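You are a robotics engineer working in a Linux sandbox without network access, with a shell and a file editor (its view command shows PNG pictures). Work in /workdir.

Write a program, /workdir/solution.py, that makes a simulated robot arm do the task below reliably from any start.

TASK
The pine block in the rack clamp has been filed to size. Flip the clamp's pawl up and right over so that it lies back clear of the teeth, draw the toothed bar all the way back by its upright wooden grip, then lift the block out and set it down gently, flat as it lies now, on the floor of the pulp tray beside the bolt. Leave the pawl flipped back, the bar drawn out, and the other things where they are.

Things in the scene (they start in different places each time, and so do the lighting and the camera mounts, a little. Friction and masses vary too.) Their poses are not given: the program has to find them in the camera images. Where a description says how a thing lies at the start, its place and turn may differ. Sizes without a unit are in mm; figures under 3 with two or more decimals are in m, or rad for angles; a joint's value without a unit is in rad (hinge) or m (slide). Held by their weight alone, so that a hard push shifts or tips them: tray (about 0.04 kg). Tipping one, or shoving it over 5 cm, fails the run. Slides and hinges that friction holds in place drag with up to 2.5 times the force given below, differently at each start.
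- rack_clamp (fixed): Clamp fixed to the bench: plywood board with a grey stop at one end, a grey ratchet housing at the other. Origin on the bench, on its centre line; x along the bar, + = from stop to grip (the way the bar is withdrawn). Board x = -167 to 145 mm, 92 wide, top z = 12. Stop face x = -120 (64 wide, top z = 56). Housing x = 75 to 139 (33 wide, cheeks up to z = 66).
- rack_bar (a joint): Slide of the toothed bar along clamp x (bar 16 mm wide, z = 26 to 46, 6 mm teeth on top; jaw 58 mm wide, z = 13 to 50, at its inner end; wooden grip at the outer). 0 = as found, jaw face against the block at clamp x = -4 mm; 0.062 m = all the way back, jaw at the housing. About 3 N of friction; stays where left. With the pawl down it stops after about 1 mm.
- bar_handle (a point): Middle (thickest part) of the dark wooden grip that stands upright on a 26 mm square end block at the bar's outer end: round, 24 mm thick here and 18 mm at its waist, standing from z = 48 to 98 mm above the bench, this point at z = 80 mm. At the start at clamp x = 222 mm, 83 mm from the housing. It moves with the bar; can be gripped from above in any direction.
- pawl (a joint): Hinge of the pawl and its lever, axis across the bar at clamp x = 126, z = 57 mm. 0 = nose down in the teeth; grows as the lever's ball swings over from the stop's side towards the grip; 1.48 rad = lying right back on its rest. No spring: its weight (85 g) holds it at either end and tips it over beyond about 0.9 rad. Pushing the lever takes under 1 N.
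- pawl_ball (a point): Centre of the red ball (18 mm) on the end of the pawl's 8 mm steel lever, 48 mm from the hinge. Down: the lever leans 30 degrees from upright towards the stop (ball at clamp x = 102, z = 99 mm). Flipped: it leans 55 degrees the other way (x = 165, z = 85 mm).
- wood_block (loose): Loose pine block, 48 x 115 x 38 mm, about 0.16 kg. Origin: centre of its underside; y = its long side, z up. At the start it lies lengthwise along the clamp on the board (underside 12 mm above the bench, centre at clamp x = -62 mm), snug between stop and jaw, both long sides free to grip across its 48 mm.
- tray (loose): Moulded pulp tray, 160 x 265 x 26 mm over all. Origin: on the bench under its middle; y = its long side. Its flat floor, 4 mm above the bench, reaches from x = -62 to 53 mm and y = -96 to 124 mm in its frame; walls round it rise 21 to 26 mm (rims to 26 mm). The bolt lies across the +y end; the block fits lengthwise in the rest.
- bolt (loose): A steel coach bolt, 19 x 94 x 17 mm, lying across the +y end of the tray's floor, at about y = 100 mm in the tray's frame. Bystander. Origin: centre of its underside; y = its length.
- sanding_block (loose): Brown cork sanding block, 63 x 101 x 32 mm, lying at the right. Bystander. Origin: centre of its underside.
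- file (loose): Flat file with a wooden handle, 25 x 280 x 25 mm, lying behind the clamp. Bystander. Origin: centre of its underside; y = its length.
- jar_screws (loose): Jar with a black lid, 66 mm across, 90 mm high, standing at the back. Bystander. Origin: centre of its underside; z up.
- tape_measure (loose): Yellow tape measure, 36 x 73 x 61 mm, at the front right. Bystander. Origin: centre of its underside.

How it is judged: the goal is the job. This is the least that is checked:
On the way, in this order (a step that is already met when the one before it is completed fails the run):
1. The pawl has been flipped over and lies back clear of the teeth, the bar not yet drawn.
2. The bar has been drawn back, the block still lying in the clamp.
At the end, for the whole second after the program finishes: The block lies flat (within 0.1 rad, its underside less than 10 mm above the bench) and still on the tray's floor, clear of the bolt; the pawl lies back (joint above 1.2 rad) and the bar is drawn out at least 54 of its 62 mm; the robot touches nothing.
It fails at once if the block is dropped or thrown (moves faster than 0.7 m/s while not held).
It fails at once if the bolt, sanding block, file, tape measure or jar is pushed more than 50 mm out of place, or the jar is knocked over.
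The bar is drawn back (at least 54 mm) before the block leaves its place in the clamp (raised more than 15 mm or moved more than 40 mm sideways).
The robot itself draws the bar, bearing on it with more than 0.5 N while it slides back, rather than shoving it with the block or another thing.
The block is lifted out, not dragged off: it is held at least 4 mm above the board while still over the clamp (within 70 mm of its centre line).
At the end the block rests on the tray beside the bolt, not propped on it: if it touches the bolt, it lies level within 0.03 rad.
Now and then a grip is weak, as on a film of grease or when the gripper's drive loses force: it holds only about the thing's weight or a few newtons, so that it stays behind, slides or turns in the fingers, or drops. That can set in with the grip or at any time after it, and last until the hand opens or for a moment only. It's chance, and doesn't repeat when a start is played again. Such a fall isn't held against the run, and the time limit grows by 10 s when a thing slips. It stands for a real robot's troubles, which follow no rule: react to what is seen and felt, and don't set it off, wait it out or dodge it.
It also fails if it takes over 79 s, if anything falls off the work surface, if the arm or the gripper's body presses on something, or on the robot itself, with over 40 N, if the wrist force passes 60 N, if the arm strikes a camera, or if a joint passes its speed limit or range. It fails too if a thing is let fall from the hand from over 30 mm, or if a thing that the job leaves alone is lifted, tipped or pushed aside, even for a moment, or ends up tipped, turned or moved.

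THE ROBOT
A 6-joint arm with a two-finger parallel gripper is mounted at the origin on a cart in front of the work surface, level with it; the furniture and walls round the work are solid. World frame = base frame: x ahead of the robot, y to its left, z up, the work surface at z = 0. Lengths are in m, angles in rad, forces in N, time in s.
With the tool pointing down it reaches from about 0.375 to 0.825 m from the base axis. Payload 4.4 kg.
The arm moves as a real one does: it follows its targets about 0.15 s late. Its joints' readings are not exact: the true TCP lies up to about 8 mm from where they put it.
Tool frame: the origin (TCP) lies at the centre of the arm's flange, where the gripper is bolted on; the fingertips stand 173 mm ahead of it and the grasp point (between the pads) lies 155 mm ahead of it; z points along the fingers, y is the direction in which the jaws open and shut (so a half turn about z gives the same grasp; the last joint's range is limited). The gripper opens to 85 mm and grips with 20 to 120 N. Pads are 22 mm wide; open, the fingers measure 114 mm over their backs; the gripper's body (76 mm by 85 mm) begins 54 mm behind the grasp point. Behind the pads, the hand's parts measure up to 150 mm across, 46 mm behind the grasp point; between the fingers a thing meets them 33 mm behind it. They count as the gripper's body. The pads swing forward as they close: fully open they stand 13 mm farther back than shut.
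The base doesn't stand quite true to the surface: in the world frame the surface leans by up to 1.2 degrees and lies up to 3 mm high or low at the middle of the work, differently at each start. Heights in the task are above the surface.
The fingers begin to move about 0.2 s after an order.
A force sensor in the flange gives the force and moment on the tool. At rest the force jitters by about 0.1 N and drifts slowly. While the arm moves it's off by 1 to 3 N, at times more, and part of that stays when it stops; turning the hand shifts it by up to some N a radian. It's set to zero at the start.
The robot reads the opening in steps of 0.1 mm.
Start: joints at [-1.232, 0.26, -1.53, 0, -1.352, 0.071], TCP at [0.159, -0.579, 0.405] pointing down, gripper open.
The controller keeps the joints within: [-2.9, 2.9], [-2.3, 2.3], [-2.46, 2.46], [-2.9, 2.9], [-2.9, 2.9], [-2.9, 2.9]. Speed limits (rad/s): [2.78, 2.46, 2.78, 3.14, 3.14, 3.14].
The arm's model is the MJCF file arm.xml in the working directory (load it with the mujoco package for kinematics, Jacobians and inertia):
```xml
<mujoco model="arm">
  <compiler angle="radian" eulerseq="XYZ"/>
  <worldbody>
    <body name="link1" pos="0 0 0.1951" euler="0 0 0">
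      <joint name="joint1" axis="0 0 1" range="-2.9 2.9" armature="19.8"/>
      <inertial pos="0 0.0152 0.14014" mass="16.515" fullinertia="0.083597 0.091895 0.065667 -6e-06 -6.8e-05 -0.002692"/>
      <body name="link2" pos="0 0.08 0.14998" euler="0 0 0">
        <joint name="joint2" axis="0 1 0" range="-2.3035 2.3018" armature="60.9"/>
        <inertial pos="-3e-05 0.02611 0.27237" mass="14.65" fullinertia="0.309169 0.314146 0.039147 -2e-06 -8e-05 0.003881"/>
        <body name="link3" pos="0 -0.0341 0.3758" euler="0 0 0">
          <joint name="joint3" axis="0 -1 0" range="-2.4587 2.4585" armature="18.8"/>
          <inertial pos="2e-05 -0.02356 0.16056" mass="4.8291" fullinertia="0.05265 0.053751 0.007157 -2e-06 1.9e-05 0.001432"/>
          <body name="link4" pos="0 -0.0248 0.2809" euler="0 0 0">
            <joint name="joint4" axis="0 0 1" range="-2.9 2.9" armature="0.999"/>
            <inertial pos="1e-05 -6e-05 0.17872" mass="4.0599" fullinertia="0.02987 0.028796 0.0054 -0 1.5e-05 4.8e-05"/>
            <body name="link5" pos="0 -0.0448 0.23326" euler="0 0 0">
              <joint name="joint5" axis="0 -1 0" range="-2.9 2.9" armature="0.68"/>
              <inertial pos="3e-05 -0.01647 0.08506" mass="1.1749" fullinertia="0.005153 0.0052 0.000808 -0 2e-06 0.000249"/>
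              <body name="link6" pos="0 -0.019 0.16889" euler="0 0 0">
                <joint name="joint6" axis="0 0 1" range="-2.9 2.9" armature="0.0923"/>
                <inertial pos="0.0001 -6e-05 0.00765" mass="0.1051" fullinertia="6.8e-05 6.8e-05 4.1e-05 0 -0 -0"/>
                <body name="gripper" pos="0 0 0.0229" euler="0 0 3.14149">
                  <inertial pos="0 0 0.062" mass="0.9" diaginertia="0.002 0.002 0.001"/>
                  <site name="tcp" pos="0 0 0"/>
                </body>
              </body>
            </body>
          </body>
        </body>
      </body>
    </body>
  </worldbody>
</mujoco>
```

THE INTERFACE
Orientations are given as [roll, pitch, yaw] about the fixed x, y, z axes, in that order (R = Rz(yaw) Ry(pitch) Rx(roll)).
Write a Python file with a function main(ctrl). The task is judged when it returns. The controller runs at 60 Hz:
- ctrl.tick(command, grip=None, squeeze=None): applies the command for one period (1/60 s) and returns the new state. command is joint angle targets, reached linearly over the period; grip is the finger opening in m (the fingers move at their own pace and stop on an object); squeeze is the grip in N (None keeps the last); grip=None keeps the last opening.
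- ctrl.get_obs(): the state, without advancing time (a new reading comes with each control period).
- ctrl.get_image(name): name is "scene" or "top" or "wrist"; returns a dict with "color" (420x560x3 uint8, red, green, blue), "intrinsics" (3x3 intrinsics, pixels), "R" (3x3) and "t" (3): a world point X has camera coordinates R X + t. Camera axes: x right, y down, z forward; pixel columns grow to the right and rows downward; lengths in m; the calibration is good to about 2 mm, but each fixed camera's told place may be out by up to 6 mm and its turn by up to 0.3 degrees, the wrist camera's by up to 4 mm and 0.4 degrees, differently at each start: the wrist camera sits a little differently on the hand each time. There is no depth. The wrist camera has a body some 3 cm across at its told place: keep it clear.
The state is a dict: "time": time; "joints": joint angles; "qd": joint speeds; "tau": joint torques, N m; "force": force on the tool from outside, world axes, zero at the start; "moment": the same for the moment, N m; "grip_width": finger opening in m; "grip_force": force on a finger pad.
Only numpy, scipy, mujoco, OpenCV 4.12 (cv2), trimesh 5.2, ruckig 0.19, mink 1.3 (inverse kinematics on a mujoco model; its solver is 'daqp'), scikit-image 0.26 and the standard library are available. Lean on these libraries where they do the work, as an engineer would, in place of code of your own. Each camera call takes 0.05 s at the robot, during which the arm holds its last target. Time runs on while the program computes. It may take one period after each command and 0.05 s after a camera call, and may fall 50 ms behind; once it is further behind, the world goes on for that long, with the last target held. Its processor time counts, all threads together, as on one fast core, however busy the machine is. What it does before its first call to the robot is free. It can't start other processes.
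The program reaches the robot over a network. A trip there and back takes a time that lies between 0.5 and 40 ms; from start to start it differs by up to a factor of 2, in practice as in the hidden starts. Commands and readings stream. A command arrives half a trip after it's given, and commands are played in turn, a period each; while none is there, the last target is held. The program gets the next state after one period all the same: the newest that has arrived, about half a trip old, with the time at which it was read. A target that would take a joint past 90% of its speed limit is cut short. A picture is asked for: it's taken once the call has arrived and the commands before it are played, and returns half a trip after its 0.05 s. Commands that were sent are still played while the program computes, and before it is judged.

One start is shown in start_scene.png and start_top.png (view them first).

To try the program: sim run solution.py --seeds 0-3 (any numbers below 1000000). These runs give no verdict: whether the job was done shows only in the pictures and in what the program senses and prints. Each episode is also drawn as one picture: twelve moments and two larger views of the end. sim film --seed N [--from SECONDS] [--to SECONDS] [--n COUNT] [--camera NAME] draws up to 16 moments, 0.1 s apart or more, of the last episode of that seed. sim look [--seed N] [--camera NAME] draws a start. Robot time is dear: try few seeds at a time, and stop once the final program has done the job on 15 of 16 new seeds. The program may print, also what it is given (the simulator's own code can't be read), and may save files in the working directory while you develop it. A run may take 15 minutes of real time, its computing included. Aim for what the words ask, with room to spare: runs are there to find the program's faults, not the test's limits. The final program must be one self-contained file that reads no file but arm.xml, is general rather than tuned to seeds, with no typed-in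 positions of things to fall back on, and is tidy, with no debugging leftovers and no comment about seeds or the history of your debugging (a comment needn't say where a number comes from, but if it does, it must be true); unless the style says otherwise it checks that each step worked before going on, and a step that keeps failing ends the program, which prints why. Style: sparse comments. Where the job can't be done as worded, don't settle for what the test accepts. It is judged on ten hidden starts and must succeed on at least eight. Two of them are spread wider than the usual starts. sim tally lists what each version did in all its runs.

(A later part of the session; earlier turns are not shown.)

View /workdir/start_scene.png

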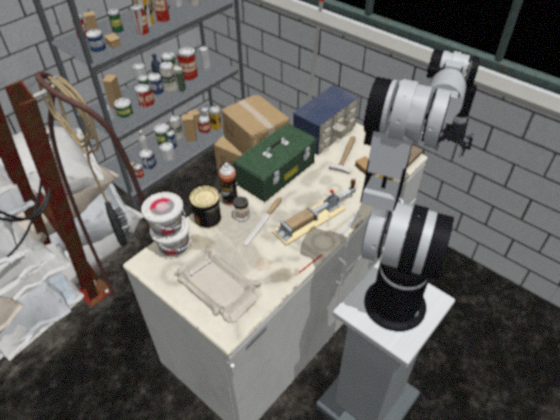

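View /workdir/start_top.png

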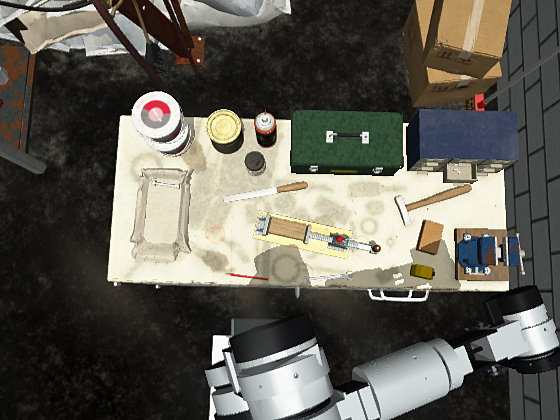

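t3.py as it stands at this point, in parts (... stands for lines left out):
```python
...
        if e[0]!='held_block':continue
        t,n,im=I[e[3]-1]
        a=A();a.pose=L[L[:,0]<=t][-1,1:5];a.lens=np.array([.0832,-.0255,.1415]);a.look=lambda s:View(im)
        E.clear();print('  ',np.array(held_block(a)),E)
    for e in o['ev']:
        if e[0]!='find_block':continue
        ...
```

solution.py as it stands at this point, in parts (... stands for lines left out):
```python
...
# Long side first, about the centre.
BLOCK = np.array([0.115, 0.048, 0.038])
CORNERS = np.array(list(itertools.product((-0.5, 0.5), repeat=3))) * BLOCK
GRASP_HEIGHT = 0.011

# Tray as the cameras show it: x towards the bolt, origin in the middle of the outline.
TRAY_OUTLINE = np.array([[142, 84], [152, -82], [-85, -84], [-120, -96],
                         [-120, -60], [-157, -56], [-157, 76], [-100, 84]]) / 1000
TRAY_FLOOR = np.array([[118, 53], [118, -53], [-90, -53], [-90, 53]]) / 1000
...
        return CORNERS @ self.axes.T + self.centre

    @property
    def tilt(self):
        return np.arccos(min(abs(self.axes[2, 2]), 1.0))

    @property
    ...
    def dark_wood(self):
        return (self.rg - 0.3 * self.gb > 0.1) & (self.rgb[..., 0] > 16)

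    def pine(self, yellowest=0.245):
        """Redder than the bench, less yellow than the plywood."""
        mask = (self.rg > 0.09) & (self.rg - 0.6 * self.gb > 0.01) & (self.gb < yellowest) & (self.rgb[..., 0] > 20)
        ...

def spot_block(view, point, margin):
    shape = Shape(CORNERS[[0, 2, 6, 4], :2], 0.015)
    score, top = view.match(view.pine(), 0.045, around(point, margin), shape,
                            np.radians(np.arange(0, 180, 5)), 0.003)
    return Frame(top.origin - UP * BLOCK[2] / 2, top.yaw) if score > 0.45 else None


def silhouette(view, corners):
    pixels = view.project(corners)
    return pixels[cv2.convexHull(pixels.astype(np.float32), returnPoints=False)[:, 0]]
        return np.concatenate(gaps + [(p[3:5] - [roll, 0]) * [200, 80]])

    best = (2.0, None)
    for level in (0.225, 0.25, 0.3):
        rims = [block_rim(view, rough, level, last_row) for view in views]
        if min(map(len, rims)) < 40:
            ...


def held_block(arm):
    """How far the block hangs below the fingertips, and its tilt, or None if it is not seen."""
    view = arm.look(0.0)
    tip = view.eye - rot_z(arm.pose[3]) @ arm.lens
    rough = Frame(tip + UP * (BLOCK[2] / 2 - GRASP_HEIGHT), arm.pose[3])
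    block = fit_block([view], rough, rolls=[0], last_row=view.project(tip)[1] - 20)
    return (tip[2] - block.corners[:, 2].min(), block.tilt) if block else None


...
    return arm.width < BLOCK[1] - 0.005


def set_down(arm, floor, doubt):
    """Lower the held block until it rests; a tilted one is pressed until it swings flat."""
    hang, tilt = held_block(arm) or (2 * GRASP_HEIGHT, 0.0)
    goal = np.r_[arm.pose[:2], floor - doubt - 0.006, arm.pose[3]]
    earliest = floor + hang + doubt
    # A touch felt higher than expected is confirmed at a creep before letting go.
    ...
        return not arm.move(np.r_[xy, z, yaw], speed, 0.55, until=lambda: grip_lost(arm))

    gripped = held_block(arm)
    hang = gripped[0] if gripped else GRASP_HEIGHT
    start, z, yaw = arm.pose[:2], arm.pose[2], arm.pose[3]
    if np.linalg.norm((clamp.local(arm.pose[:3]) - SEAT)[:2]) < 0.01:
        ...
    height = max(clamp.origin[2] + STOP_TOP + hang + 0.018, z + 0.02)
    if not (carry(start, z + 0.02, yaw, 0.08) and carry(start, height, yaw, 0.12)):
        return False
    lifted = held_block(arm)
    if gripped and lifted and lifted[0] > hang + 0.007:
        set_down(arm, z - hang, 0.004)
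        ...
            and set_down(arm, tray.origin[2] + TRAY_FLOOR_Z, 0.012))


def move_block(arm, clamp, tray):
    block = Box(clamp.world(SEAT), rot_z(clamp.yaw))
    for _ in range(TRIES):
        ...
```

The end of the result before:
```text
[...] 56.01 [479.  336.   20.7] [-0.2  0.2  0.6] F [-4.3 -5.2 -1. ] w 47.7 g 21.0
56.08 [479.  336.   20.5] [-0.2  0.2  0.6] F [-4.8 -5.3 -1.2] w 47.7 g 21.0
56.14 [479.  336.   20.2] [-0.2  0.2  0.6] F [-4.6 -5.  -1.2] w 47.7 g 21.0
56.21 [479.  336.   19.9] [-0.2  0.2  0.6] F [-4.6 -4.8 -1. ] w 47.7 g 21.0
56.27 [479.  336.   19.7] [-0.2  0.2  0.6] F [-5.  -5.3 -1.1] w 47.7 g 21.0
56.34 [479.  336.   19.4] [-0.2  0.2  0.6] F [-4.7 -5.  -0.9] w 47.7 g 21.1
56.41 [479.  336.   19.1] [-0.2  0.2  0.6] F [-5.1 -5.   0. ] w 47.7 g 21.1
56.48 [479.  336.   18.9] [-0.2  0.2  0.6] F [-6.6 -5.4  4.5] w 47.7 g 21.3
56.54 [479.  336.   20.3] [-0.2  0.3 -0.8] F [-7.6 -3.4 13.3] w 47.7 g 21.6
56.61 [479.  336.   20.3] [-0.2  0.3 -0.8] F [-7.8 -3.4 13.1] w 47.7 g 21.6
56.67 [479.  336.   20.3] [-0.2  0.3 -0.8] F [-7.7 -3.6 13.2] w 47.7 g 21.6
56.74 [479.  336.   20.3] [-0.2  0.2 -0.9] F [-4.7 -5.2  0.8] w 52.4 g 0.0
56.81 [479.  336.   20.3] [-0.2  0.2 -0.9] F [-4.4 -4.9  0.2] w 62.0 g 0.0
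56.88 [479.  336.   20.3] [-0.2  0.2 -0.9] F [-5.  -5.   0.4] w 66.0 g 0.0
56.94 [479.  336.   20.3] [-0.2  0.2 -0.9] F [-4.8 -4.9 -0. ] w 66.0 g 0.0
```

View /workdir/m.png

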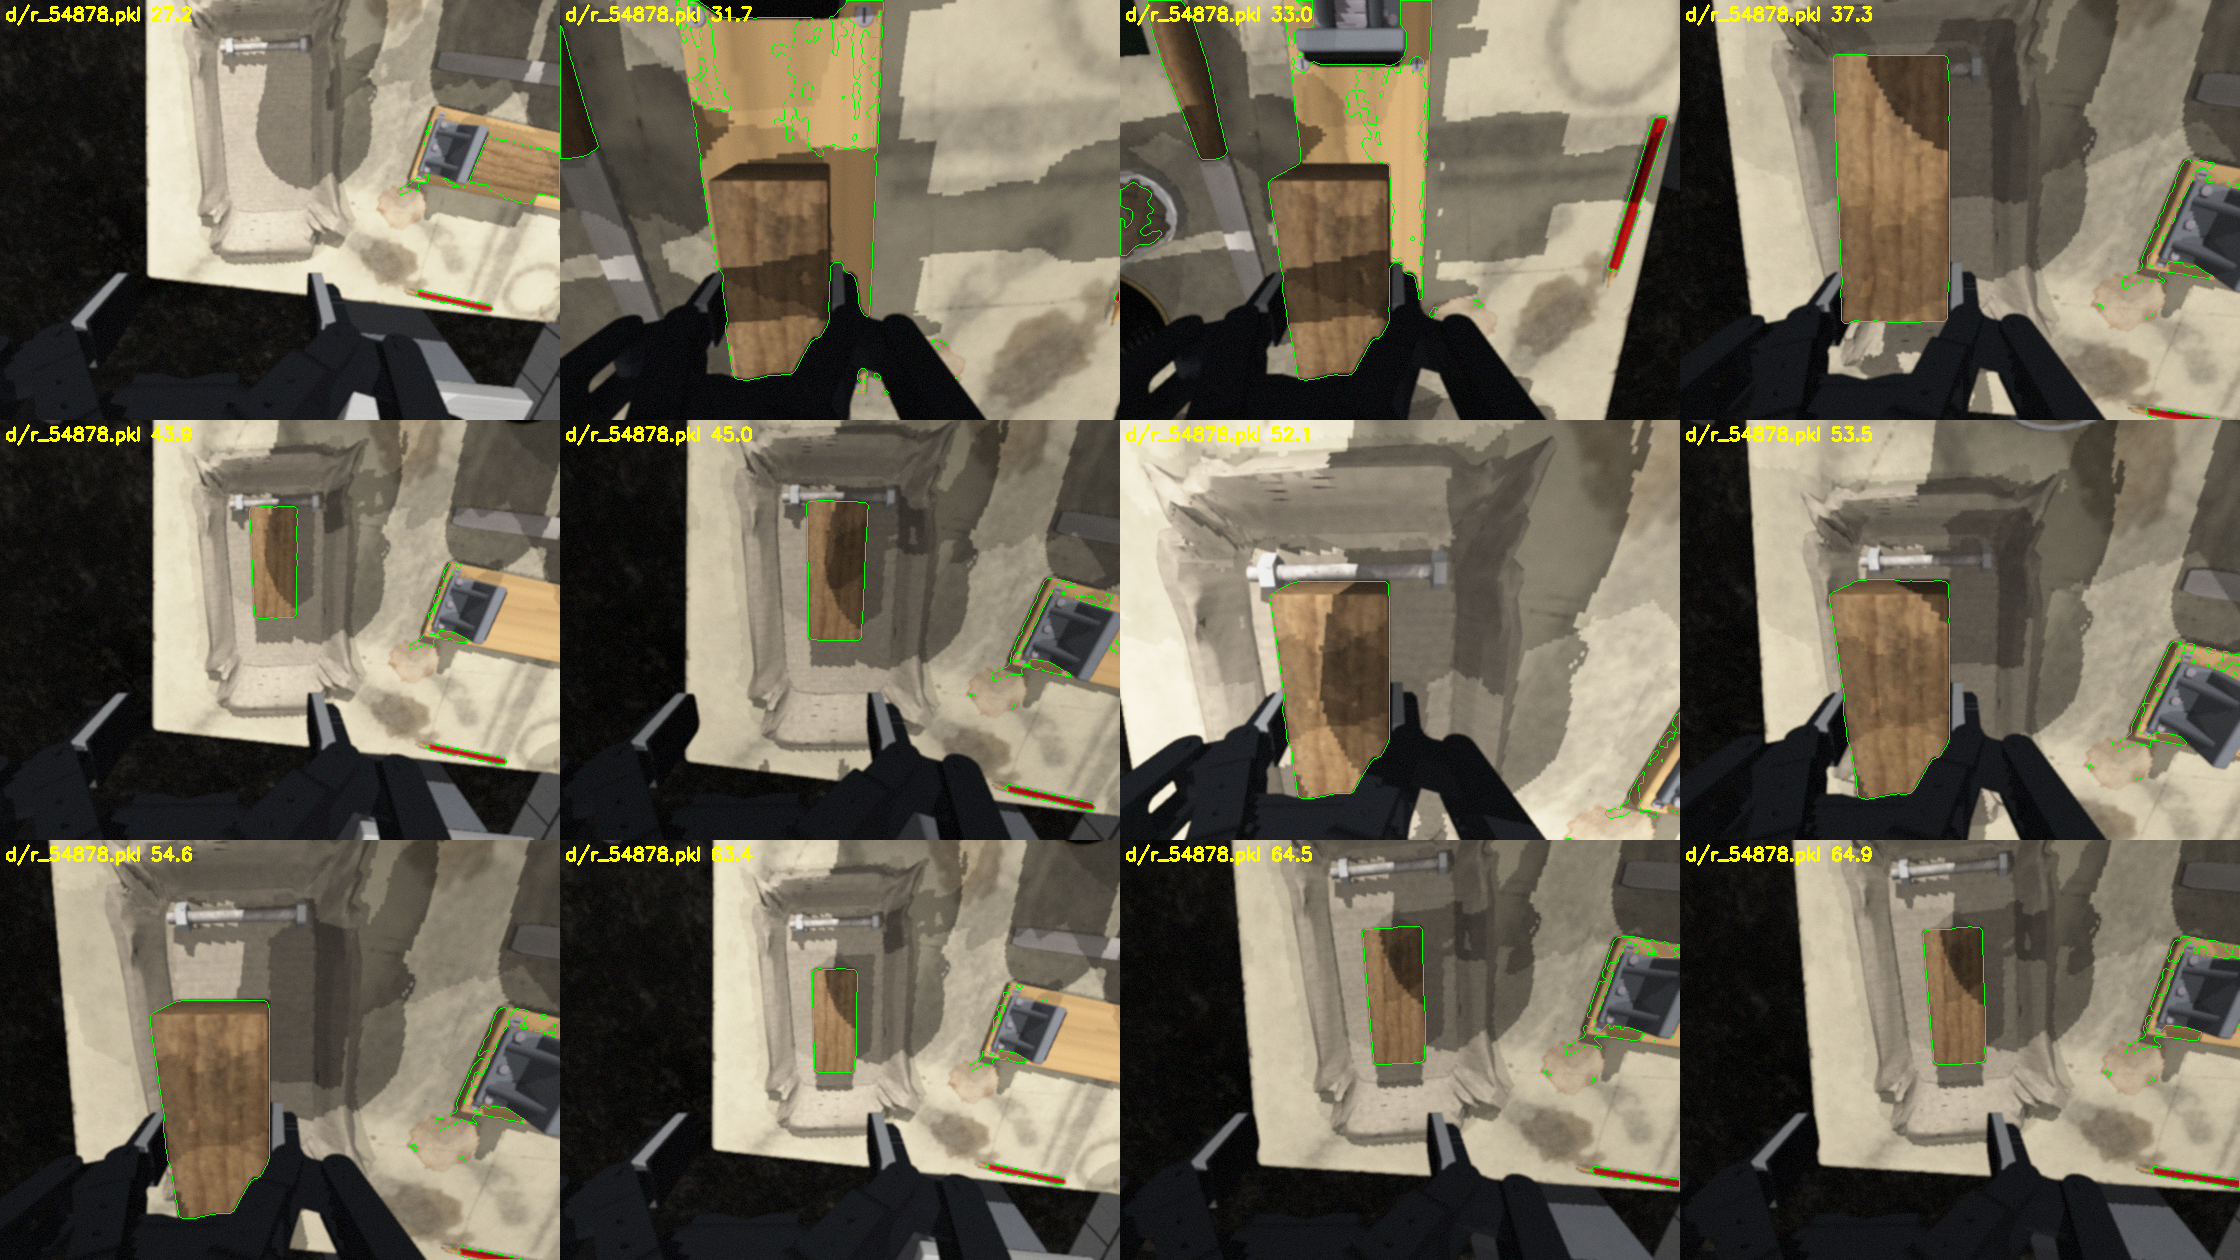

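```bash
cd /workdir; python - <<'E'
s=open('solution.py').read()
def rep(a,b):
    global s
    assert a in s,a
    s=s.replace(a,b)
def cut(a,b,new):
    global s
    i=s.index(a);j=s.index(b,i);s=s[:i]+new+s[j:]
rep("GRASP_HEIGHT = 0.011\n","GRASP_HEIGHT = 0.011\n# The colour that parts pine from plywood shifts with the light, so several are tried.\nPINE_LEVELS = (0.2, 0.225, 0.25, 0.3)\n")
rep("yellowest=0.245","yellowest")
rep("in (0.225, 0.25, 0.3):","in PINE_LEVELS:")
cut("    score, top = view.match(view.pine()","def silhouette",'''    yaws = np.radians(np.arange(0, 180, 5))
    matches = [view.match(view.pine(level), 0.045, around(point, margin), shape, yaws, 0.003)
               for level in PINE_LEVELS]
    score, top = max(matches, key=lambda match: match[0])
    return Frame(top.origin - UP * BLOCK[2] / 2, top.yaw) if score > 0.45 else None


''')
rep('''    @property
    def tilt(self):''','''    @property
    def bottom(self):
        return self.corners[:, 2].min()

    @property
    def tilt(self):''')
rep('"""How far the block hangs below the fingertips, and its tilt, or None if it is not seen."""','"""The block in the hand, placed relative to the fingertips, or None if it is not seen."""')
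rep("    return (tip[2] - block.corners[:, 2].min(), block.tilt) if block else None","    return Box(block.centre - tip, block.axes) if block else None")
rep('''def set_down(arm, floor, doubt):
    """Lower the held block until it rests; a tilted one is pressed until it swings flat."""
    hang, tilt = held_block(arm) or (2 * GRASP_HEIGHT, 0.0)
''','''def set_down(arm, held, floor, doubt):
    """Lower the held block until it rests; a tilted one is pressed until it swings flat."""
    hang, tilt = (-held.bottom, held.tilt) if held else (2 * GRASP_HEIGHT, 0.0)
''')
rep("hang = gripped[0] if gripped","hang = -gripped.bottom if gripped")
cut("    lifted = held_block(arm)","def move_block",'''    held = held_block(arm)
    if gripped and held and held.centre[2] < gripped.centre[2] - 0.007:
        set_down(arm, held, z - hang, 0.004)
        return False
    # End first over the stop and the rim, so that a fall there does not roll it over.
    spot, tray_yaw = tray.origin[:2], hand_yaw(tray.origin, tray.yaw)
    if not (carry(spot, height, yaw, 0.25) and carry(spot, height, tray_yaw, 0.25)):
        return False
    held = held_block(arm)
    if held and np.linalg.norm(held.centre[:2]) > 0.012:
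        if not carry(spot - held.centre[:2], height, tray_yaw, 0.1):
            return False
    return set_down(arm, held, tray.origin[2] + TRAY_FLOOR_Z, 0.012)


''')
open('solution.py','w').write(s)
t=open('t3.py').read().replace("print('  ',np.array(held_block(a)),E)","h=held_block(a);print('  ',h and (h.centre,round(float(h.bottom),4),round(float(h.tilt),2)),E)")
open('t3.py','w').write(t)
E
python t3.py; cat solution.py
```

```text
d/r_13953.pkl Frame(origin=array([0.479, 0.336, 0.02 ]), yaw=np.float64(-0.10471975511965978)) 0.48 top (array([0.472, 0.332, 0.015]), np.float64(0.0))
   (array([-0.0003,  0.0022,  0.002 ]), -0.0172, 0.0) [0.9, 0.5, 0.3, 0.3]
   (array([ 0.0016,  0.0107, -0.014 ]), -0.0331, 0.0) [0.7, 0.3, 0.2, 0.2]
   (array([ 0.004 ,  0.0127, -0.0204]), -0.0398, 0.01) [0.4, 0.5, 0.5, 0.5]
   (array([0.0002, 0.    , 0.0006]), -0.0188, 0.01) [0.9, 0.3, 0.3, 0.3]
   (array([ 0.0014, -0.0003,  0.0018]), -0.0174, 0.0) [0.6, 0.4, 0.3, 0.2]
   (array([0.0003, 0.001 , 0.0031]), -0.0168, 0.02) [1.0, 0.4, 0.4, 0.4]
  F 0.91 [ 0.4924 -0.053   0.0342] [-0.0004 -0.0278  1.584 ] [1.4, 1.4, 0.7, 1.3, 0.4, 1.4, 0.4, 1.4] 0.22 clampz 0.0082
  F 0.89 [0.4789 0.3363 0.0175] [-0.0002 -0.0269  3.0395] [0.3, 1.0, 0.3, 1.0, 0.3, 1.0, 0.3, 1.0] 0.21 clampz 0.0082
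d/r_28108.pkl Frame(origin=array([0.512, 0.273, 0.02 ]), yaw=np.float64(0.0)) 0.4 top (array([0.502, 0.272, 0.015]), np.float64(-3.141592653589793))
   (array([0.0018, 0.0049, 0.0061]), -0.0136, 0.01) [1.7, 0.9, 0.3, 0.4]
   (array([0.0037, 0.0048, 0.0059]), -0.0136, 0.01) [1.1, 0.5, 0.4, 0.4]
   (array([-0.0035,  0.0044,  0.0072]), -0.0125, 0.01) [0.9, 0.4, 0.5, 0.5]
  F 0.91 [0.5088 0.2762 0.0229] [0.0001 0.013  0.0009] [0.3, 1.0, 0.3, 1.0, 0.3, 1.0, 0.3, 1.0] 0.14 clampz 0.0058
d/r_41212.pkl Frame(origin=array([0.533, 0.339, 0.02 ]), yaw=np.float64(0.12217304763960307)) 0.49 top (array([0.532, 0.338, 0.015]), np.float64(0.06981317007977318))
   (array([-0.0002, -0.0021,  0.0132]), -0.0081, 0.04) [1.8, 1.1, 0.8, 2.7]
   (array([0.0015, 0.0006, 0.012 ]), -0.0075, 0.01) [1.2, 0.6, 0.5, 2.8]
   (array([0.0014, 0.0007, 0.0112]), -0.0085, 0.01) [1.6, 0.8, 0.6, 2.2]
   (array([-0.0007,  0.0017,  0.0126]), -0.0081, 0.03) [1.7, 0.8, 0.5, 0.5]
  F 0.54 [0.4818 0.0806 0.0346] [ 0.0007 -0.088   1.2838] [2.8, 2.6, 1.5, 1.5, 0.8, 2.0, 2.5, 2.6] 0.22 clampz 0.004
  F 0.6 [0.4817 0.0808 0.034 ] [ 0.0003 -0.1097  1.2849] [2.3, 2.4, 1.2, 1.4, 0.8, 1.4, 3.2, 2.8] 0.21 clampz 0.004
  F 0.93 [0.5321 0.3397 0.0304] [-0.0001  0.0085  0.1188] [2.6, 2.6, 0.7, 1.7, 0.5, 1.5, 0.5, 1.5] 0.2 clampz 0.004
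d/r_47949.pkl Frame(origin=array([0.5  , 0.372, 0.02 ]), yaw=np.float64(0.16580627893946132)) 0.48 top (array([0.502, 0.368, 0.015]), np.float64(0.13962634015954636))
   (array([-0.0004,  0.0041,  0.0067]), -0.0128, 0.01) [1.9, 1.0, 0.5, 1.3]
   (array([-0.0008, -0.0023,  0.0077]), -0.0124, 0.02) [2.9, 1.1, 0.8, 2.2]
   (array([-0.0035, -0.0009,  0.0097]), -0.0104, 0.02) [3.4, 0.7, 0.5, 0.4]
  F 0.92 [0.4973 0.3695 0.029 ] [-0.0001  0.0362  0.1656] [2.0, 2.8, 0.5, 1.0, 0.5, 1.0] 0.15 clampz 0.0097
d/r_54878.pkl Frame(origin=array([0.53 , 0.363, 0.02 ]), yaw=np.float64(0.13962634015954611)) 0.51 top (array([0.514, 0.35 , 0.015]), np.float64(-3.001966313430247))
   (array([0.0015, 0.0009, 0.0079]), -0.0117, 0.02) [1.4, 1.3, 1.8, 1.8]
   (array([ 0.0128,  0.0066, -0.0154]), -0.0372, 0.06) [1.4, 2.2, 2.5, 2.5]
   (array([ 0.0651,  0.0111, -0.0057]), -0.0332, 0.15) [3.3, 0.5, 1.0, 1.0]
   (array([-0.0011,  0.0017,  0.0054]), -0.0152, 0.02) [3.0, 0.6, 0.4, 0.4]
   (array([-0.0004,  0.0035,  0.0021]), -0.017, 0.0) [1.5, 0.7, 0.5, 0.5]
   (array([-0.0008,  0.0025,  0.0029]), -0.0167, 0.01) [1.5, 0.6, 0.2, 0.2]
  F 0.9 [0.5715 0.3716 0.0221] [0.0001 0.019  0.1565] [1.8, 2.0, 0.4, 1.0, 0.4, 1.0, 0.4, 1.0] 0.16 clampz 0.0051
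  F 0.91 [0.5301 0.3658 0.022 ] [0.0001 0.0245 0.1454] [2.0, 2.4, 0.4, 1.1, 0.4, 1.1, 0.4, 1.1] 0.15 clampz 0.0051
d/r_86695.pkl Frame(origin=array([0.5  , 0.312, 0.02 ]), yaw=np.float64(-0.08726646259971647)) 0.41 top (array([0.496, 0.308, 0.015]), np.float64(-0.13962634015954636))
   (array([-0.0012, -0.0022,  0.01  ]), -0.0098, 0.01) [1.8, 0.9, 0.7, 1.1]
   (array([ 0.0003, -0.0017,  0.0113]), -0.0099, 0.04) [2.3, 1.0, 0.8, 1.8]
   (array([ 0.003 , -0.0012,  0.012 ]), -0.0076, 0.01) [3.0, 1.2, 0.8, 0.8]
  F 0.92 [0.4969 0.3103 0.0261] [-0.0004  0.0049  3.0558] [2.4, 2.7, 0.3, 1.4, 0.3, 1.4] 0.15 clampz -0.0023
d/r_90461.pkl Frame(origin=array([0.488, 0.405, 0.02 ]), yaw=np.float64(-0.061086523819801536)) 0.41 top (array([0.49 , 0.398, 0.015]), np.float64(-0.13962634015954636))
   (array([0.0008, 0.0032, 0.0089]), -0.0102, 0.0) [1.8, 0.5, 0.2, 0.4]
   (array([0.0037, 0.0046, 0.0057]), -0.0135, 0.0) [2.9, 0.9, 0.4, 3.1]
   (array([ 0.0007, -0.0013,  0.0119]), -0.0167, 0.17) [2.2, 0.7, 0.5, 0.5]
   (array([ 0.0015, -0.0004,  0.0129]), -0.0162, 0.18) [3.0, 0.8, 0.5, 0.5]
   (array([0.0015, 0.0019, 0.012 ]), -0.0161, 0.16) [2.7, 0.9, 0.5, 0.5]
  F 0.92 [0.4695 0.2968 0.0358] [-0.0209 -0.2491  1.8015] [2.4, 2.3, 0.7, 1.0, 0.7, 1.0] 0.18 clampz 0.0042
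  F 0.92 [0.487  0.4048 0.0261] [0.     0.0131 3.0757] [2.7, 2.6, 1.4, 2.5, 0.4, 1.7, 0.4, 1.7] 0.17 clampz 0.0042
0.8682816624641418 (array([-0.0575,  0.01  ,  0.0341]), np.float64(0.046859260068955265)) [2.2, 1.9, 0.6, 1.1, 0.5, 1.0, 0.5, 1.0]
0.5889389514923096 (array([-0.0688,  0.0079,  0.0409]), np.float64(0.06654947054019726)) [2.0, 1.8, 0.7, 1.2, 3.0, 2.7]
0.8653433322906494 (array([-0.0694, -0.0036,  0.0297]), np.float64(0.08293795980384885)) [1.0, 1.0, 0.7, 1.0, 0.7, 1.0]
"""Release the rack clamp and move the pine block to the pulp tray."""
import itertools
from dataclasses import dataclass

import cv2
import mink
import mujoco
import numpy as np
from ruckig import ControlInterface, InputParameter, OutputParameter, Result, Ruckig
from scipy.optimize import least_squares
from scipy.spatial.transform import Rotation

cv2.setNumThreads(1)

DT = 1 / 60
TIP = 0.173
OPEN = 0.085
UP = np.array([0.0, 0.0, 1.0])
LAG = 0.2
TRIES = 4
REACH = ((0.25, 0.90), (-0.70, 0.70))

# Clamp frame.
BALL_DOWN = np.array([0.102, 0.0, 0.099])
BALL_BACK = np.array([0.165, 0.0, 0.085])
KNOB = np.array([0.222, 0.0, 0.085])
SEAT = np.array([-0.062, 0.0, 0.031])
STROKE = 0.062
BOARD_TOP = 0.012
STOP_TOP = 0.056

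# Long side first, about the centre.
BLOCK = np.array([0.115, 0.048, 0.038])
CORNERS = np.array(list(itertools.product((-0.5, 0.5), repeat=3))) * BLOCK
GRASP_HEIGHT = 0.011
# The colour that parts pine from plywood shifts with the light, so several are tried.
PINE_LEVELS = (0.2, 0.225, 0.25, 0.3)

# Tray as the cameras show it: x towards the bolt, origin in the middle of the outline.
TRAY_OUTLINE = np.array([[142, 84], [152, -82], [-85, -84], [-120, -96],
                         [-120, -60], [-157, -56], [-157, 76], [-100, 84]]) / 1000
TRAY_FLOOR = np.array([[118, 53], [118, -53], [-90, -53], [-90, 53]]) / 1000
TRAY_FLOOR_Z = 0.004


class Failure(Exception):
    pass


def rot_z(angle):
    return Rotation.from_euler("z", angle).as_matrix()


def wrap(angle, about=0.0, period=2 * np.pi):
    return about + (angle - about + period / 2) % period - period / 2


@dataclass
class Frame:
    origin: np.ndarray
    yaw: float

    def world(self, points):
        return np.asarray(points) @ rot_z(self.yaw).T + self.origin

    def local(self, points):
        return (np.asarray(points) - self.origin) @ rot_z(self.yaw)

    def pose(self, x, y, z, turn=0.0):
        return np.r_[self.world([x, y, z]), self.yaw + turn]


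@dataclass
class Box:
    centre: np.ndarray
    axes: np.ndarray

    @property
    def corners(self):
        return CORNERS @ self.axes.T + self.centre

    @property
    def bottom(self):
        return self.corners[:, 2].min()

    @property
    def tilt(self):
        return np.arccos(min(abs(self.axes[2, 2]), 1.0))

    @property
    def yaw(self):
        return np.arctan2(self.axes[1, 0], self.axes[0, 0])


def hand_yaw(point, yaw):
    """Of the two equal grasps, the one that keeps the last joint well in range."""
    return wrap(yaw, np.arctan2(point[1], point[0]) - 0.9, np.pi)


# ---------------------------------------------------------------- vision

class View:
    def __init__(self, shot):
        self.K, self.R, self.t = shot["intrinsics"], shot["R"], shot["t"]
        self.eye = -self.R.T @ self.t
        self.raw = shot["color"].astype(np.float32)
        self.rgb = cv2.GaussianBlur(self.raw, (0, 0), 1.3)
        # Log colour ratios relative to the bench cancel shadows and the light's tint.
        log = np.log(self.rgb + 2)
        self.rg, self.gb = log[..., 0] - log[..., 1], log[..., 1] - log[..., 2]
        bench = self.rgb[..., 2] > np.percentile(self.rgb[::4, ::4, 2], 60)
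        self.rg -= np.median(self.rg[bench])
        self.gb -= np.median(self.gb[bench])

    def project(self, points):
        p = (np.asarray(points) @ self.R.T + self.t) @ self.K.T
        return p[..., :2] / p[..., 2:]

    def on_plane(self, pixel, z):
        ray = self.R.T @ np.linalg.solve(self.K, np.r_[pixel, 1.0])
        return self.eye + ray * (z - self.eye[2]) / ray[2]

    def sample(self, image, points):
        uv = self.project(points).astype(np.float32)
        return cv2.remap(image.astype(np.float32), uv[..., 0], uv[..., 1], cv2.INTER_LINEAR)

    def red(self):
        return (self.raw[..., 0] > 35) & (self.raw[..., 1:].max(2) < 0.42 * self.raw[..., 0])

    def dark_wood(self):
        return (self.rg - 0.3 * self.gb > 0.1) & (self.rgb[..., 0] > 16)

    def pine(self, yellowest):
        """Redder than the bench, less yellow than the plywood."""
        mask = (self.rg > 0.09) & (self.rg - 0.6 * self.gb > 0.01) & (self.gb < yellowest) & (self.rgb[..., 0] > 20)
        return cv2.medianBlur(mask.astype(np.uint8), 7)

    def discs(self, mask, diameter, z):
        """Pixel centres of the blobs that look like a disc of this size at height z."""
        found = []
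        for contour in outlines(mask):
            hull = cv2.convexHull(contour)
            m = cv2.moments(hull)
            if m["m00"] < 6:
                continue
            pixel = np.array([m["m10"], m["m01"]]) / m["m00"]
            depth = (self.R @ self.on_plane(pixel, z) + self.t)[2]
            sides = (np.array(cv2.minAreaRect(hull)[1]) + 1) * depth / self.K[0, 0] / diameter
            if 0.65 < sides.min() and sides.max() < 1.6:
                found.append(pixel)
        return found

    def disc_near(self, mask, diameter, point, radius):
        pixels = self.discs(smoothed(mask, 3), diameter, point[2])
        misses = [np.linalg.norm(self.on_plane(p, point[2]) - point) for p in pixels]
        return pixels[np.argmin(misses)] if pixels and min(misses) < radius else None

    def match(self, image, z, region, shape, yaws, cell):
        """Best (score, Frame) of a flat shape on the plane z."""
        half = int(shape.radius / cell) + 1
        xs, ys = (np.arange(lo - half * cell, hi + half * cell, cell) for lo, hi in region)
        gx, gy = np.meshgrid(xs, ys)
        plan = self.sample(image, np.dstack([gx, gy, np.full_like(gx, z)]))
        best = (-np.inf, None)
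        for yaw in yaws:
            scores = cv2.matchTemplate(plan, shape.template(yaw, cell, half), cv2.TM_CCORR)
            _, score, _, (i, j) = cv2.minMaxLoc(scores)
            if score > best[0]:
                best = (score, Frame(np.array([xs[i + half], ys[j + half], z]), yaw))
        return best


class Shape:
    """Template that scores a polygon, less a hole and only so deep, against a band beside it."""

    def __init__(self, outline, band, hole=None, depth=np.inf):
        self.outline, self.band, self.hole, self.depth = outline, band, hole, depth
        self.radius = np.linalg.norm(outline, axis=1).max() + band

    def template(self, yaw, cell, half):
        inside = np.zeros((2 * half + 1,) * 2, np.uint8)
        for polygon, value in ((self.outline, 1), (self.hole, 0)):
            if polygon is not None:
                points = polygon @ rot_z(yaw)[:2, :2].T / cell + half
                cv2.fillPoly(inside, [np.rint(points * 16).astype(np.int32)], value, shift=4)
        gap = cv2.distanceTransform(1 - inside, cv2.DIST_L2, 3) * cell
        beside = (gap > 0) & (gap <= self.band)
        inside &= cv2.distanceTransform(inside, cv2.DIST_L2, 3) * cell <= self.depth
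        return (inside / inside.sum() - beside / beside.sum()).astype(np.float32)


def smoothed(mask, size):
    kernel = cv2.getStructuringElement(cv2.MORPH_ELLIPSE, (size, size))
    mask = cv2.morphologyEx(mask.astype(np.uint8), cv2.MORPH_CLOSE, kernel)
    return cv2.morphologyEx(mask, cv2.MORPH_OPEN, kernel)


def outlines(mask):
    return cv2.findContours(mask.astype(np.uint8), cv2.RETR_EXTERNAL, cv2.CHAIN_APPROX_NONE)[0]


def around(point, margin):
    return [(c - margin, c + margin) for c in point[:2]]


def spot_clamp(top):
    """Rough clamp frame: a red ball with block, board and grip in line with it."""
    board = [[x, y, BOARD_TOP] for x in np.arange(-0.11, 0.07, 0.02) for y in (-0.038, 0.038)]
    block = [[x, y, 0.05] for x in np.arange(-0.11, -0.01, 0.02) for y in (-0.012, 0.012)]
    knob = [KNOB + [x, y, 0] for x in (-0.005, 0.005) for y in (-0.005, 0.005)]
    cues = ((board, np.clip(top.gb / 0.25, 0, 1)),
            (block, np.clip(top.rg / 0.15, 0, 1)),
            (knob, np.clip(1.3 - top.raw[..., 1] / 150, 0, 1)))
    yaws = np.radians(np.arange(-180, 180))
    turns = Rotation.from_euler("z", yaws[:, None]).as_matrix().transpose(0, 2, 1)
    best = (1.6, None)
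    for pixel in top.discs(top.red(), 0.018, BALL_DOWN[2]):
        ball = top.on_plane(pixel, BALL_DOWN[2])
        if not all(lo < c < hi for c, (lo, hi) in zip(ball, REACH)):
            continue
        scores = sum(top.sample(cue, (points - BALL_DOWN) @ turns + ball).mean(1) for points, cue in cues)
        k = scores.argmax()
        if scores[k] > best[0]:
            best = (scores[k], Frame(ball - BALL_DOWN @ turns[k], yaws[k]))
    return best[1]


def spot_tray(top):
    """Rough tray frame: a ring of walls darker than the floor and the bench."""
    grey = np.log(top.raw[..., 1] + 2)
    dip = cv2.morphologyEx(grey, cv2.MORPH_BLACKHAT, np.ones((17, 17), np.uint8))
    plain = (np.abs(top.gb) < 0.15) & (np.abs(top.rg) < 0.1) & (top.raw[..., 1] > 70)
    walls = np.where(plain, np.clip(dip / 0.12, 0, 1), 0.3)
    shape = Shape(TRAY_OUTLINE, 0.02, TRAY_FLOOR)
    score, tray = top.match(walls, 0.015, REACH, shape, np.radians(np.arange(-180, 180, 4)), 0.006)
    return tray if score > 0.2 else None


def fit_tray(view, rough):
    """Tray frame from close by, where it is a shade pinker than the bench."""
    pink = cv2.GaussianBlur(view.rg - 0.4 * view.gb, (0, 0), 1.5)
    lit = view.rgb[..., 1] > 35
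    pink = np.clip((pink - np.percentile(pink[lit], 30)) / 0.025, 0, 1)
    pink = np.where(lit, pink, 0.3) - 0.3
    yaws = np.radians(np.arange(-12, 12.1, 1.5)) + rough.yaw
    shape = Shape(TRAY_OUTLINE, 0.01, depth=0.01)
    score, tray = view.match(pink, 0.02, around(rough.origin, 0.05), shape, np.r_[yaws, yaws + np.pi], 0.003)
    return tray if score > 0.25 else None


def spot_block(view, point, margin):
    shape = Shape(CORNERS[[0, 2, 6, 4], :2], 0.015)
    yaws = np.radians(np.arange(0, 180, 5))
    matches = [view.match(view.pine(level), 0.045, around(point, margin), shape, yaws, 0.003)
               for level in PINE_LEVELS]
< truncated lines 308-346 >
...LS:
        rims = [block_rim(view, rough, level, last_row) for view in views]
        if min(map(len, rims)) < 40:
            continue
        for roll in rolls:
            fit = least_squares(misses, np.r_[rough.origin, roll, 0, rough.yaw], args=(rims, roll),
                                loss="soft_l1", x_scale=[0.01] * 3 + [0.2] * 3, max_nfev=30)
            error = np.minimum(np.abs(fit.fun), 4).mean()
            if error < best[0]:
                best = (error, box(fit.x))
    return best[1]


# ---------------------------------------------------------------- motion

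class Arm:
    """Moves the downward-pointing hand; a pose is the shut fingertips' x, y, z and the yaw."""

    def __init__(self, ctrl):
        model = mujoco.MjModel.from_xml_path("arm.xml")
        self.config = mink.Configuration(model)
        self.task = mink.FrameTask("tcp", "site", position_cost=1.0, orientation_cost=1.0)
        self.limits = [mink.ConfigurationLimit(model)]
        self.reading = mink.Configuration(model)
        self.ctrl = ctrl
        self.obs = ctrl.get_obs()
        self.config.update(self.obs["joints"])
        self.pose = self.measured()
        self.force = np.array(self.obs["force"])
        self.opening, self.squeeze = OPEN, 20
        self.lens = Frame(self.pose[:3], self.pose[3]).local(View(ctrl.get_image("wrist")).eye)

    @property
    def width(self):
        return self.obs["grip_width"]

    def measured(self):
        self.reading.update(self.obs["joints"])
        T = self.reading.get_transform_frame_to_world("tcp", "site").as_matrix()
        return np.r_[T[:3, 3] + TIP * T[:3, 2], np.arctan2(T[1, 0], T[0, 0])]

    def step(self, pose):
        self.pose = np.array(pose, float)
        down = mink.SO3.from_rpy_radians(np.pi, 0.0, self.pose[3])
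        self.task.set_target(mink.SE3.from_rotation_and_translation(down, self.pose[:3] + TIP * UP))
        for _ in range(2):
            velocity = mink.solve_ik(self.config, [self.task], DT, "daqp", 1e-8, limits=self.limits)
            self.config.integrate_inplace(velocity, DT)
        self.obs = self.ctrl.tick(self.config.q, grip=self.opening, squeeze=self.squeeze)
        self.force += 0.4 * (self.obs["force"] - self.force)

    def wait(self, seconds):
        for _ in range(round(seconds / DT)):
            self.step(self.pose)

    def move(self, goal, speed=0.35, accel=1.0, until=None):
        """Straight move that brakes if until() comes true; returns whether it did."""
        start, delta = self.pose, np.asarray(goal) - self.pose
        length = max(np.linalg.norm(delta[:3]), 0.25 * abs(delta[3]), 1e-6)
        planner, state, out = Ruckig(1, DT), InputParameter(1), OutputParameter(1)
        state.target_position = [length]
        state.max_velocity, state.max_acceleration, state.max_jerk = [speed], [accel], [8 * accel]
        stopped, result = False, Result.Working
        while result == Result.Working:
            result = planner.update(state, out)
            out.pass_to_input(state)
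            self.step(start + delta * out.new_position[0] / length)
            if until and not stopped and until():
                stopped = True
                state.control_interface = ControlInterface.Velocity
                state.max_acceleration, state.max_jerk = [2.0], [40.0]
        return stopped

    def feel(self, goal, speed, limit, slow=0.0, creep=0.004, until=None):
        """Move until something resists, creeping over the last stretch; returns whether it stopped."""
        self.wait(0.35)
        zero = self.force.copy()
        way = np.asarray(goal)[:3] - self.pose[:3]
        left = np.linalg.norm(way)
        way /= left
        pace = 0.0
        while left > 0:
            pace = min(speed, pace + 0.3 * DT, np.sqrt(creep ** 2 + 0.2 * max(left - slow, 0)))
            self.step(self.pose + np.r_[way * pace * DT, 0])
            left -= pace * DT
            zero += (self.force - zero) * DT
            if (zero - self.force) @ way > limit + 40 * pace or (until and until()):
                # The arm is stiff: take back at once what it has not yet followed.
                ahead = LAG * pace + 0.0006
                steps = int(ahead / 0.002) + 1
                for _ in range(steps):
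                    self.step(self.pose - np.r_[way * ahead / steps, 0])
                return True
        return False

    def rise(self, z):
        if z > self.pose[2]:
            self.move(np.r_[self.pose[:2], z, self.pose[3]], 0.25)

    def travel(self, goal):
        self.rise(min(goal[2], 0.14))
        self.move(goal)

    def fingers(self, width, squeeze=20, wait=True):
        self.opening, self.squeeze = width, squeeze
        widths = []
        while wait and len(widths) < 90 and (len(widths) < 27 or np.ptp(widths[-8:]) > 3e-4):
            self.step(self.pose)
            widths.append(self.width)

    def look(self, settle=0.4):
        self.wait(settle)
        return View(self.ctrl.get_image("wrist"))

    def look_from(self, eye, yaw):
        self.travel(np.r_[eye - rot_z(yaw) @ self.lens, yaw])
        return self.look()


# ---------------------------------------------------------------- the job

def survey_clamp(arm, rough):
    """Clamp frame in the arm's own coordinates, from two wrist views of ball and grip."""
    for attempt in range(TRIES):
        side = 0.008 * attempt
        first = arm.look_from(rough.world([KNOB[0] - 0.01, side, 0.29]), rough.yaw)
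        second = arm.look_from(rough.world([0.09, side, 0.29]), rough.yaw)
        sights = [(v, BALL_DOWN, v.disc_near(v.red(), 0.018, rough.world(BALL_DOWN), 0.04))
                  for v in (first, second)]
        sights.append((first, KNOB, first.disc_near(first.dark_wood(), 0.024, rough.world(KNOB), 0.04)))
        if any(pixel is None for _, _, pixel in sights):
            continue

        def misses(p):
            return np.concatenate([v.project(Frame(p[:3], p[3]).world(x)) - pixel for v, x, pixel in sights])

        fit = least_squares(misses, np.r_[rough.origin, rough.yaw])
        if np.abs(fit.fun).max() < 4 and abs(fit.x[2]) < 0.025:
            return Frame(fit.x[:3], fit.x[3])
    raise Failure("the wrist camera could not make out the clamp's ball and grip")


def survey_tray(arm, rough, bench_z):
    yaw = hand_yaw(rough.origin, rough.yaw)
    for attempt in range(3):
        view = arm.look_from(Frame(rough.origin, yaw).world([0.06, 0.03 * attempt, 0.37]), yaw)
        tray = fit_tray(view, rough)
        if tray:
            return Frame(np.r_[tray.origin[:2], bench_z], tray.yaw)
    return None


def flip_pawl(arm, clamp):
    for attempt in range(TRIES):
        arm.fingers(0.004, wait=False)
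        arm.travel(clamp.pose(0.066, 0, 0.135))
        arm.fingers(0.004)
        if not arm.feel(clamp.pose(0.066, 0, 0.090), 0.08, 12):
            arm.feel(clamp.pose(0.137 + 0.002 * attempt, 0, 0.090), 0.05, 12)
            arm.wait(0.3)
        arm.move(arm.pose - np.r_[rot_z(clamp.yaw) @ [0.008, 0, 0], 0])
        arm.rise(clamp.origin[2] + 0.145)
        arm.fingers(OPEN)
        view = arm.look_from(clamp.world([BALL_BACK[0] + 0.02, 0, 0.29]), clamp.yaw)
        if view.disc_near(view.red(), 0.018, clamp.world(BALL_BACK), 0.006) is not None:
            return
    raise Failure("the pawl would not stay flipped back")


def find_knob(arm, clamp):
    """Clamp x of the grip, seen from above the end of its stroke."""
    end = KNOB + [STROKE, 0, 0]
    for attempt in range(TRIES):
        view = arm.look_from(clamp.world([end[0] - 0.01, 0.008 * attempt, 0.29]), clamp.yaw)
        pixel = view.disc_near(view.dark_wood(), 0.024, clamp.world(end), STROKE + 0.01)
        if pixel is not None:
            x, y, _ = clamp.local(view.on_plane(pixel, clamp.world(KNOB)[2]))
            if abs(y) < 0.008:
                return x
    raise Failure("lost sight of the bar's grip")


def draw_bar(arm, clamp):
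    """Straddle the grip and draw it with one pad; squeezing it would set the arm against the slide."""
    gap, play = 0.044, 0.010
    turn = wrap(clamp.yaw + np.pi / 2, 0.0, np.pi) - clamp.yaw
    x = KNOB[0]
    for _ in range(TRIES):
        arm.fingers(gap, 60, wait=False)
        arm.travel(clamp.pose(x, 0, 0.135, turn))
        if not arm.feel(clamp.pose(x, 0, 0.067, turn), 0.06, 8):
            arm.feel(clamp.pose(KNOB[0] + STROKE + play + 0.009, 0, 0.067, turn), 0.035, 11, slow=0.014)
            arm.move(arm.pose - np.r_[rot_z(clamp.yaw) @ [play, 0, 0], 0], 0.1, 0.4)
        arm.rise(clamp.origin[2] + 0.125)
        arm.fingers(OPEN, wait=False)
        x = find_knob(arm, clamp)
        if x - KNOB[0] > STROKE - 0.003:
            return
        print(f"the bar is out only {1000 * (x - KNOB[0]):.0f} mm")
    raise Failure("the bar would not come all the way back")


def find_block(arm):
    """The block, lying somewhere below the hand."""
    near, yaw = arm.pose[:3], arm.pose[3]
    for attempt in range(TRIES):
        shift = rot_z(yaw) @ [0.08, 0.03 * attempt * (-1) ** attempt, 0.05 * attempt]
        wide = arm.look_from(np.r_[near[:2], 0.36] + shift, yaw)
        rough = spot_block(wide, near, 0.12 + 0.05 * attempt)
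        if rough is None:
            continue
        rough.yaw = hand_yaw(rough.origin, rough.yaw)
        close = arm.look_from(rough.world([0.04, 0, 0.27]), rough.yaw)
        block = fit_block([wide, close], rough)
        if block:
            return block
    raise Failure("lost sight of the block")


def held_block(arm):
    """The block in the hand, placed relative to the fingertips, or None if it is not seen."""
    view = arm.look(0.0)
    tip = view.eye - rot_z(arm.pose[3]) @ arm.lens
    rough = Frame(tip + UP * (BLOCK[2] / 2 - GRASP_HEIGHT), arm.pose[3])
    block = fit_block([view], rough, rolls=[0], last_row=view.project(tip)[1] - 20)
    return Box(block.centre - tip, block.axes) if block else None


def lies_in_tray(tray, block):
    """Wholly on the flat floor, short of the bolt."""
    reach = np.abs(tray.local(block.corners)).max(0)
    return block.tilt < 0.2 and reach[0] < 0.086 and reach[1] < 0.052


def in_clamp(clamp, block):
    x, y, _ = clamp.local(block.centre) - SEAT
    return -0.01 < x < STROKE and abs(y) < 0.015 and abs(wrap(block.yaw - clamp.yaw, 0, np.pi)) < 0.15


def grasp_block(arm, clamp, block):
    x, y, _ = clamp.local(block.centre)
    by_board = abs(x) < 0.21 and abs(y) < 0.1
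    underside = max(block.centre[2] - BLOCK[2] / 2, clamp.origin[2] + (BOARD_TOP if by_board else 0.004))
    grasp = np.r_[block.centre[:2], underside + GRASP_HEIGHT, hand_yaw(block.centre, block.yaw)]
    arm.fingers(0.076, wait=False)
    arm.travel(np.r_[grasp[:2], 0.135, grasp[3]])
    if arm.feel(grasp, 0.1, 5, slow=0.0 if in_clamp(clamp, block) else 0.04, creep=0.01):
        # Leave room for the pads, which swing forward as they close.
        arm.rise(arm.pose[2] + 0.008)
        if arm.pose[2] > grasp[2] + 0.02:
            return False
    arm.wait(0.2)
    arm.fingers(0.0)
    return abs(arm.width - BLOCK[1]) < 0.005


def grip_lost(arm):
    """Whether the block has left the fingers; squeezes harder if the grip is fading."""
    if arm.obs["grip_force"] < 8:
        arm.squeeze = 100
    return arm.width < BLOCK[1] - 0.005


def set_down(arm, held, floor, doubt):
    """Lower the held block until it rests; a tilted one is pressed until it swings flat."""
    hang, tilt = (-held.bottom, held.tilt) if held else (2 * GRASP_HEIGHT, 0.0)
    goal = np.r_[arm.pose[:2], floor - doubt - 0.006, arm.pose[3]]
    earliest = floor + hang + doubt
    # A touch felt higher than expected is confirmed at a creep before letting go.
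    for slow in (earliest - goal[2], np.inf):
        touched = arm.feel(goal, 0.05, 3 if tilt < 0.15 else 10, slow, until=lambda: grip_lost(arm))
        if grip_lost(arm) or arm.pose[2] < earliest + 0.003:
            break
    return touched and not grip_lost(arm)


def carry_block(arm, clamp, tray):
    """Take the held block to the tray's floor; returns whether it stayed firm in the hand."""
    def carry(xy, z, yaw, speed):
        return not arm.move(np.r_[xy, z, yaw], speed, 0.55, until=lambda: grip_lost(arm))

    gripped = held_block(arm)
    hang = -gripped.bottom if gripped else GRASP_HEIGHT
    start, z, yaw = arm.pose[:2], arm.pose[2], arm.pose[3]
    if np.linalg.norm((clamp.local(arm.pose[:3]) - SEAT)[:2]) < 0.01:
        start = start + 0.012 * rot_z(clamp.yaw)[:2, 0]
    height = max(clamp.origin[2] + STOP_TOP + hang + 0.018, z + 0.02)
    if not (carry(start, z + 0.02, yaw, 0.08) and carry(start, height, yaw, 0.12)):
        return False
    held = held_block(arm)
    if gripped and held and held.centre[2] < gripped.centre[2] - 0.007:
        set_down(arm, held, z - hang, 0.004)
        return False
    # End first over the stop and the rim, so that a fall there does not roll it over.
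    spot, tray_yaw = tray.origin[:2], hand_yaw(tray.origin, tray.yaw)
    if not (carry(spot, height, yaw, 0.25) and carry(spot, height, tray_yaw, 0.25)):
        return False
    held = held_block(arm)
    if held and np.linalg.norm(held.centre[:2]) > 0.012:
        if not carry(spot - held.centre[:2], height, tray_yaw, 0.1):
            return False
    return set_down(arm, held, tray.origin[2] + TRAY_FLOOR_Z, 0.012)


def move_block(arm, clamp, tray):
    block = Box(clamp.world(SEAT), rot_z(clamp.yaw))
    for _ in range(TRIES):
        tumbled = block.tilt > 0.7
        placed = grasp_block(arm, clamp, block) and carry_block(arm, clamp, tray)
        arm.fingers(max(0.066, arm.width))
        arm.rise(0.12)
        arm.fingers(OPEN, wait=False)
        block = find_block(arm)
        if not placed:
            print("the block was missed or slipped")
            if np.linalg.norm(block.centre - tray.origin) < 0.18:
                tray = survey_tray(arm, tray, tray.origin[2]) or tray
        if lies_in_tray(tray, block):
            return
        if tumbled and block.tilt > 0.7:
            raise Failure("the block has tumbled off its flat face and cannot be righted from above")
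    raise Failure("the block could not be put in the tray")


def spot_things(arm):
    for _ in range(TRIES):
        top = View(arm.ctrl.get_image("top"))
        clamp, tray = spot_clamp(top), spot_tray(top)
        if clamp and tray:
            return clamp, tray
    raise Failure(f"the top camera does not show the {'tray' if clamp else 'clamp'}")


def main(ctrl):
    arm = Arm(ctrl)
    try:
        clamp, tray = spot_things(arm)
        arm.move(np.r_[clamp.world([0.16, 0, 0.24]), clamp.yaw])
        clamp = survey_clamp(arm, clamp)
        flip_pawl(arm, clamp)
        draw_bar(arm, clamp)
        tray = survey_tray(arm, tray, clamp.origin[2])
        if tray is None:
            raise Failure("the wrist camera could not make out the tray")
        move_block(arm, clamp, tray)
        print("done")
    except Failure as failure:
        print(f"stopped: {failure}")
    arm.wait(0.3)
```

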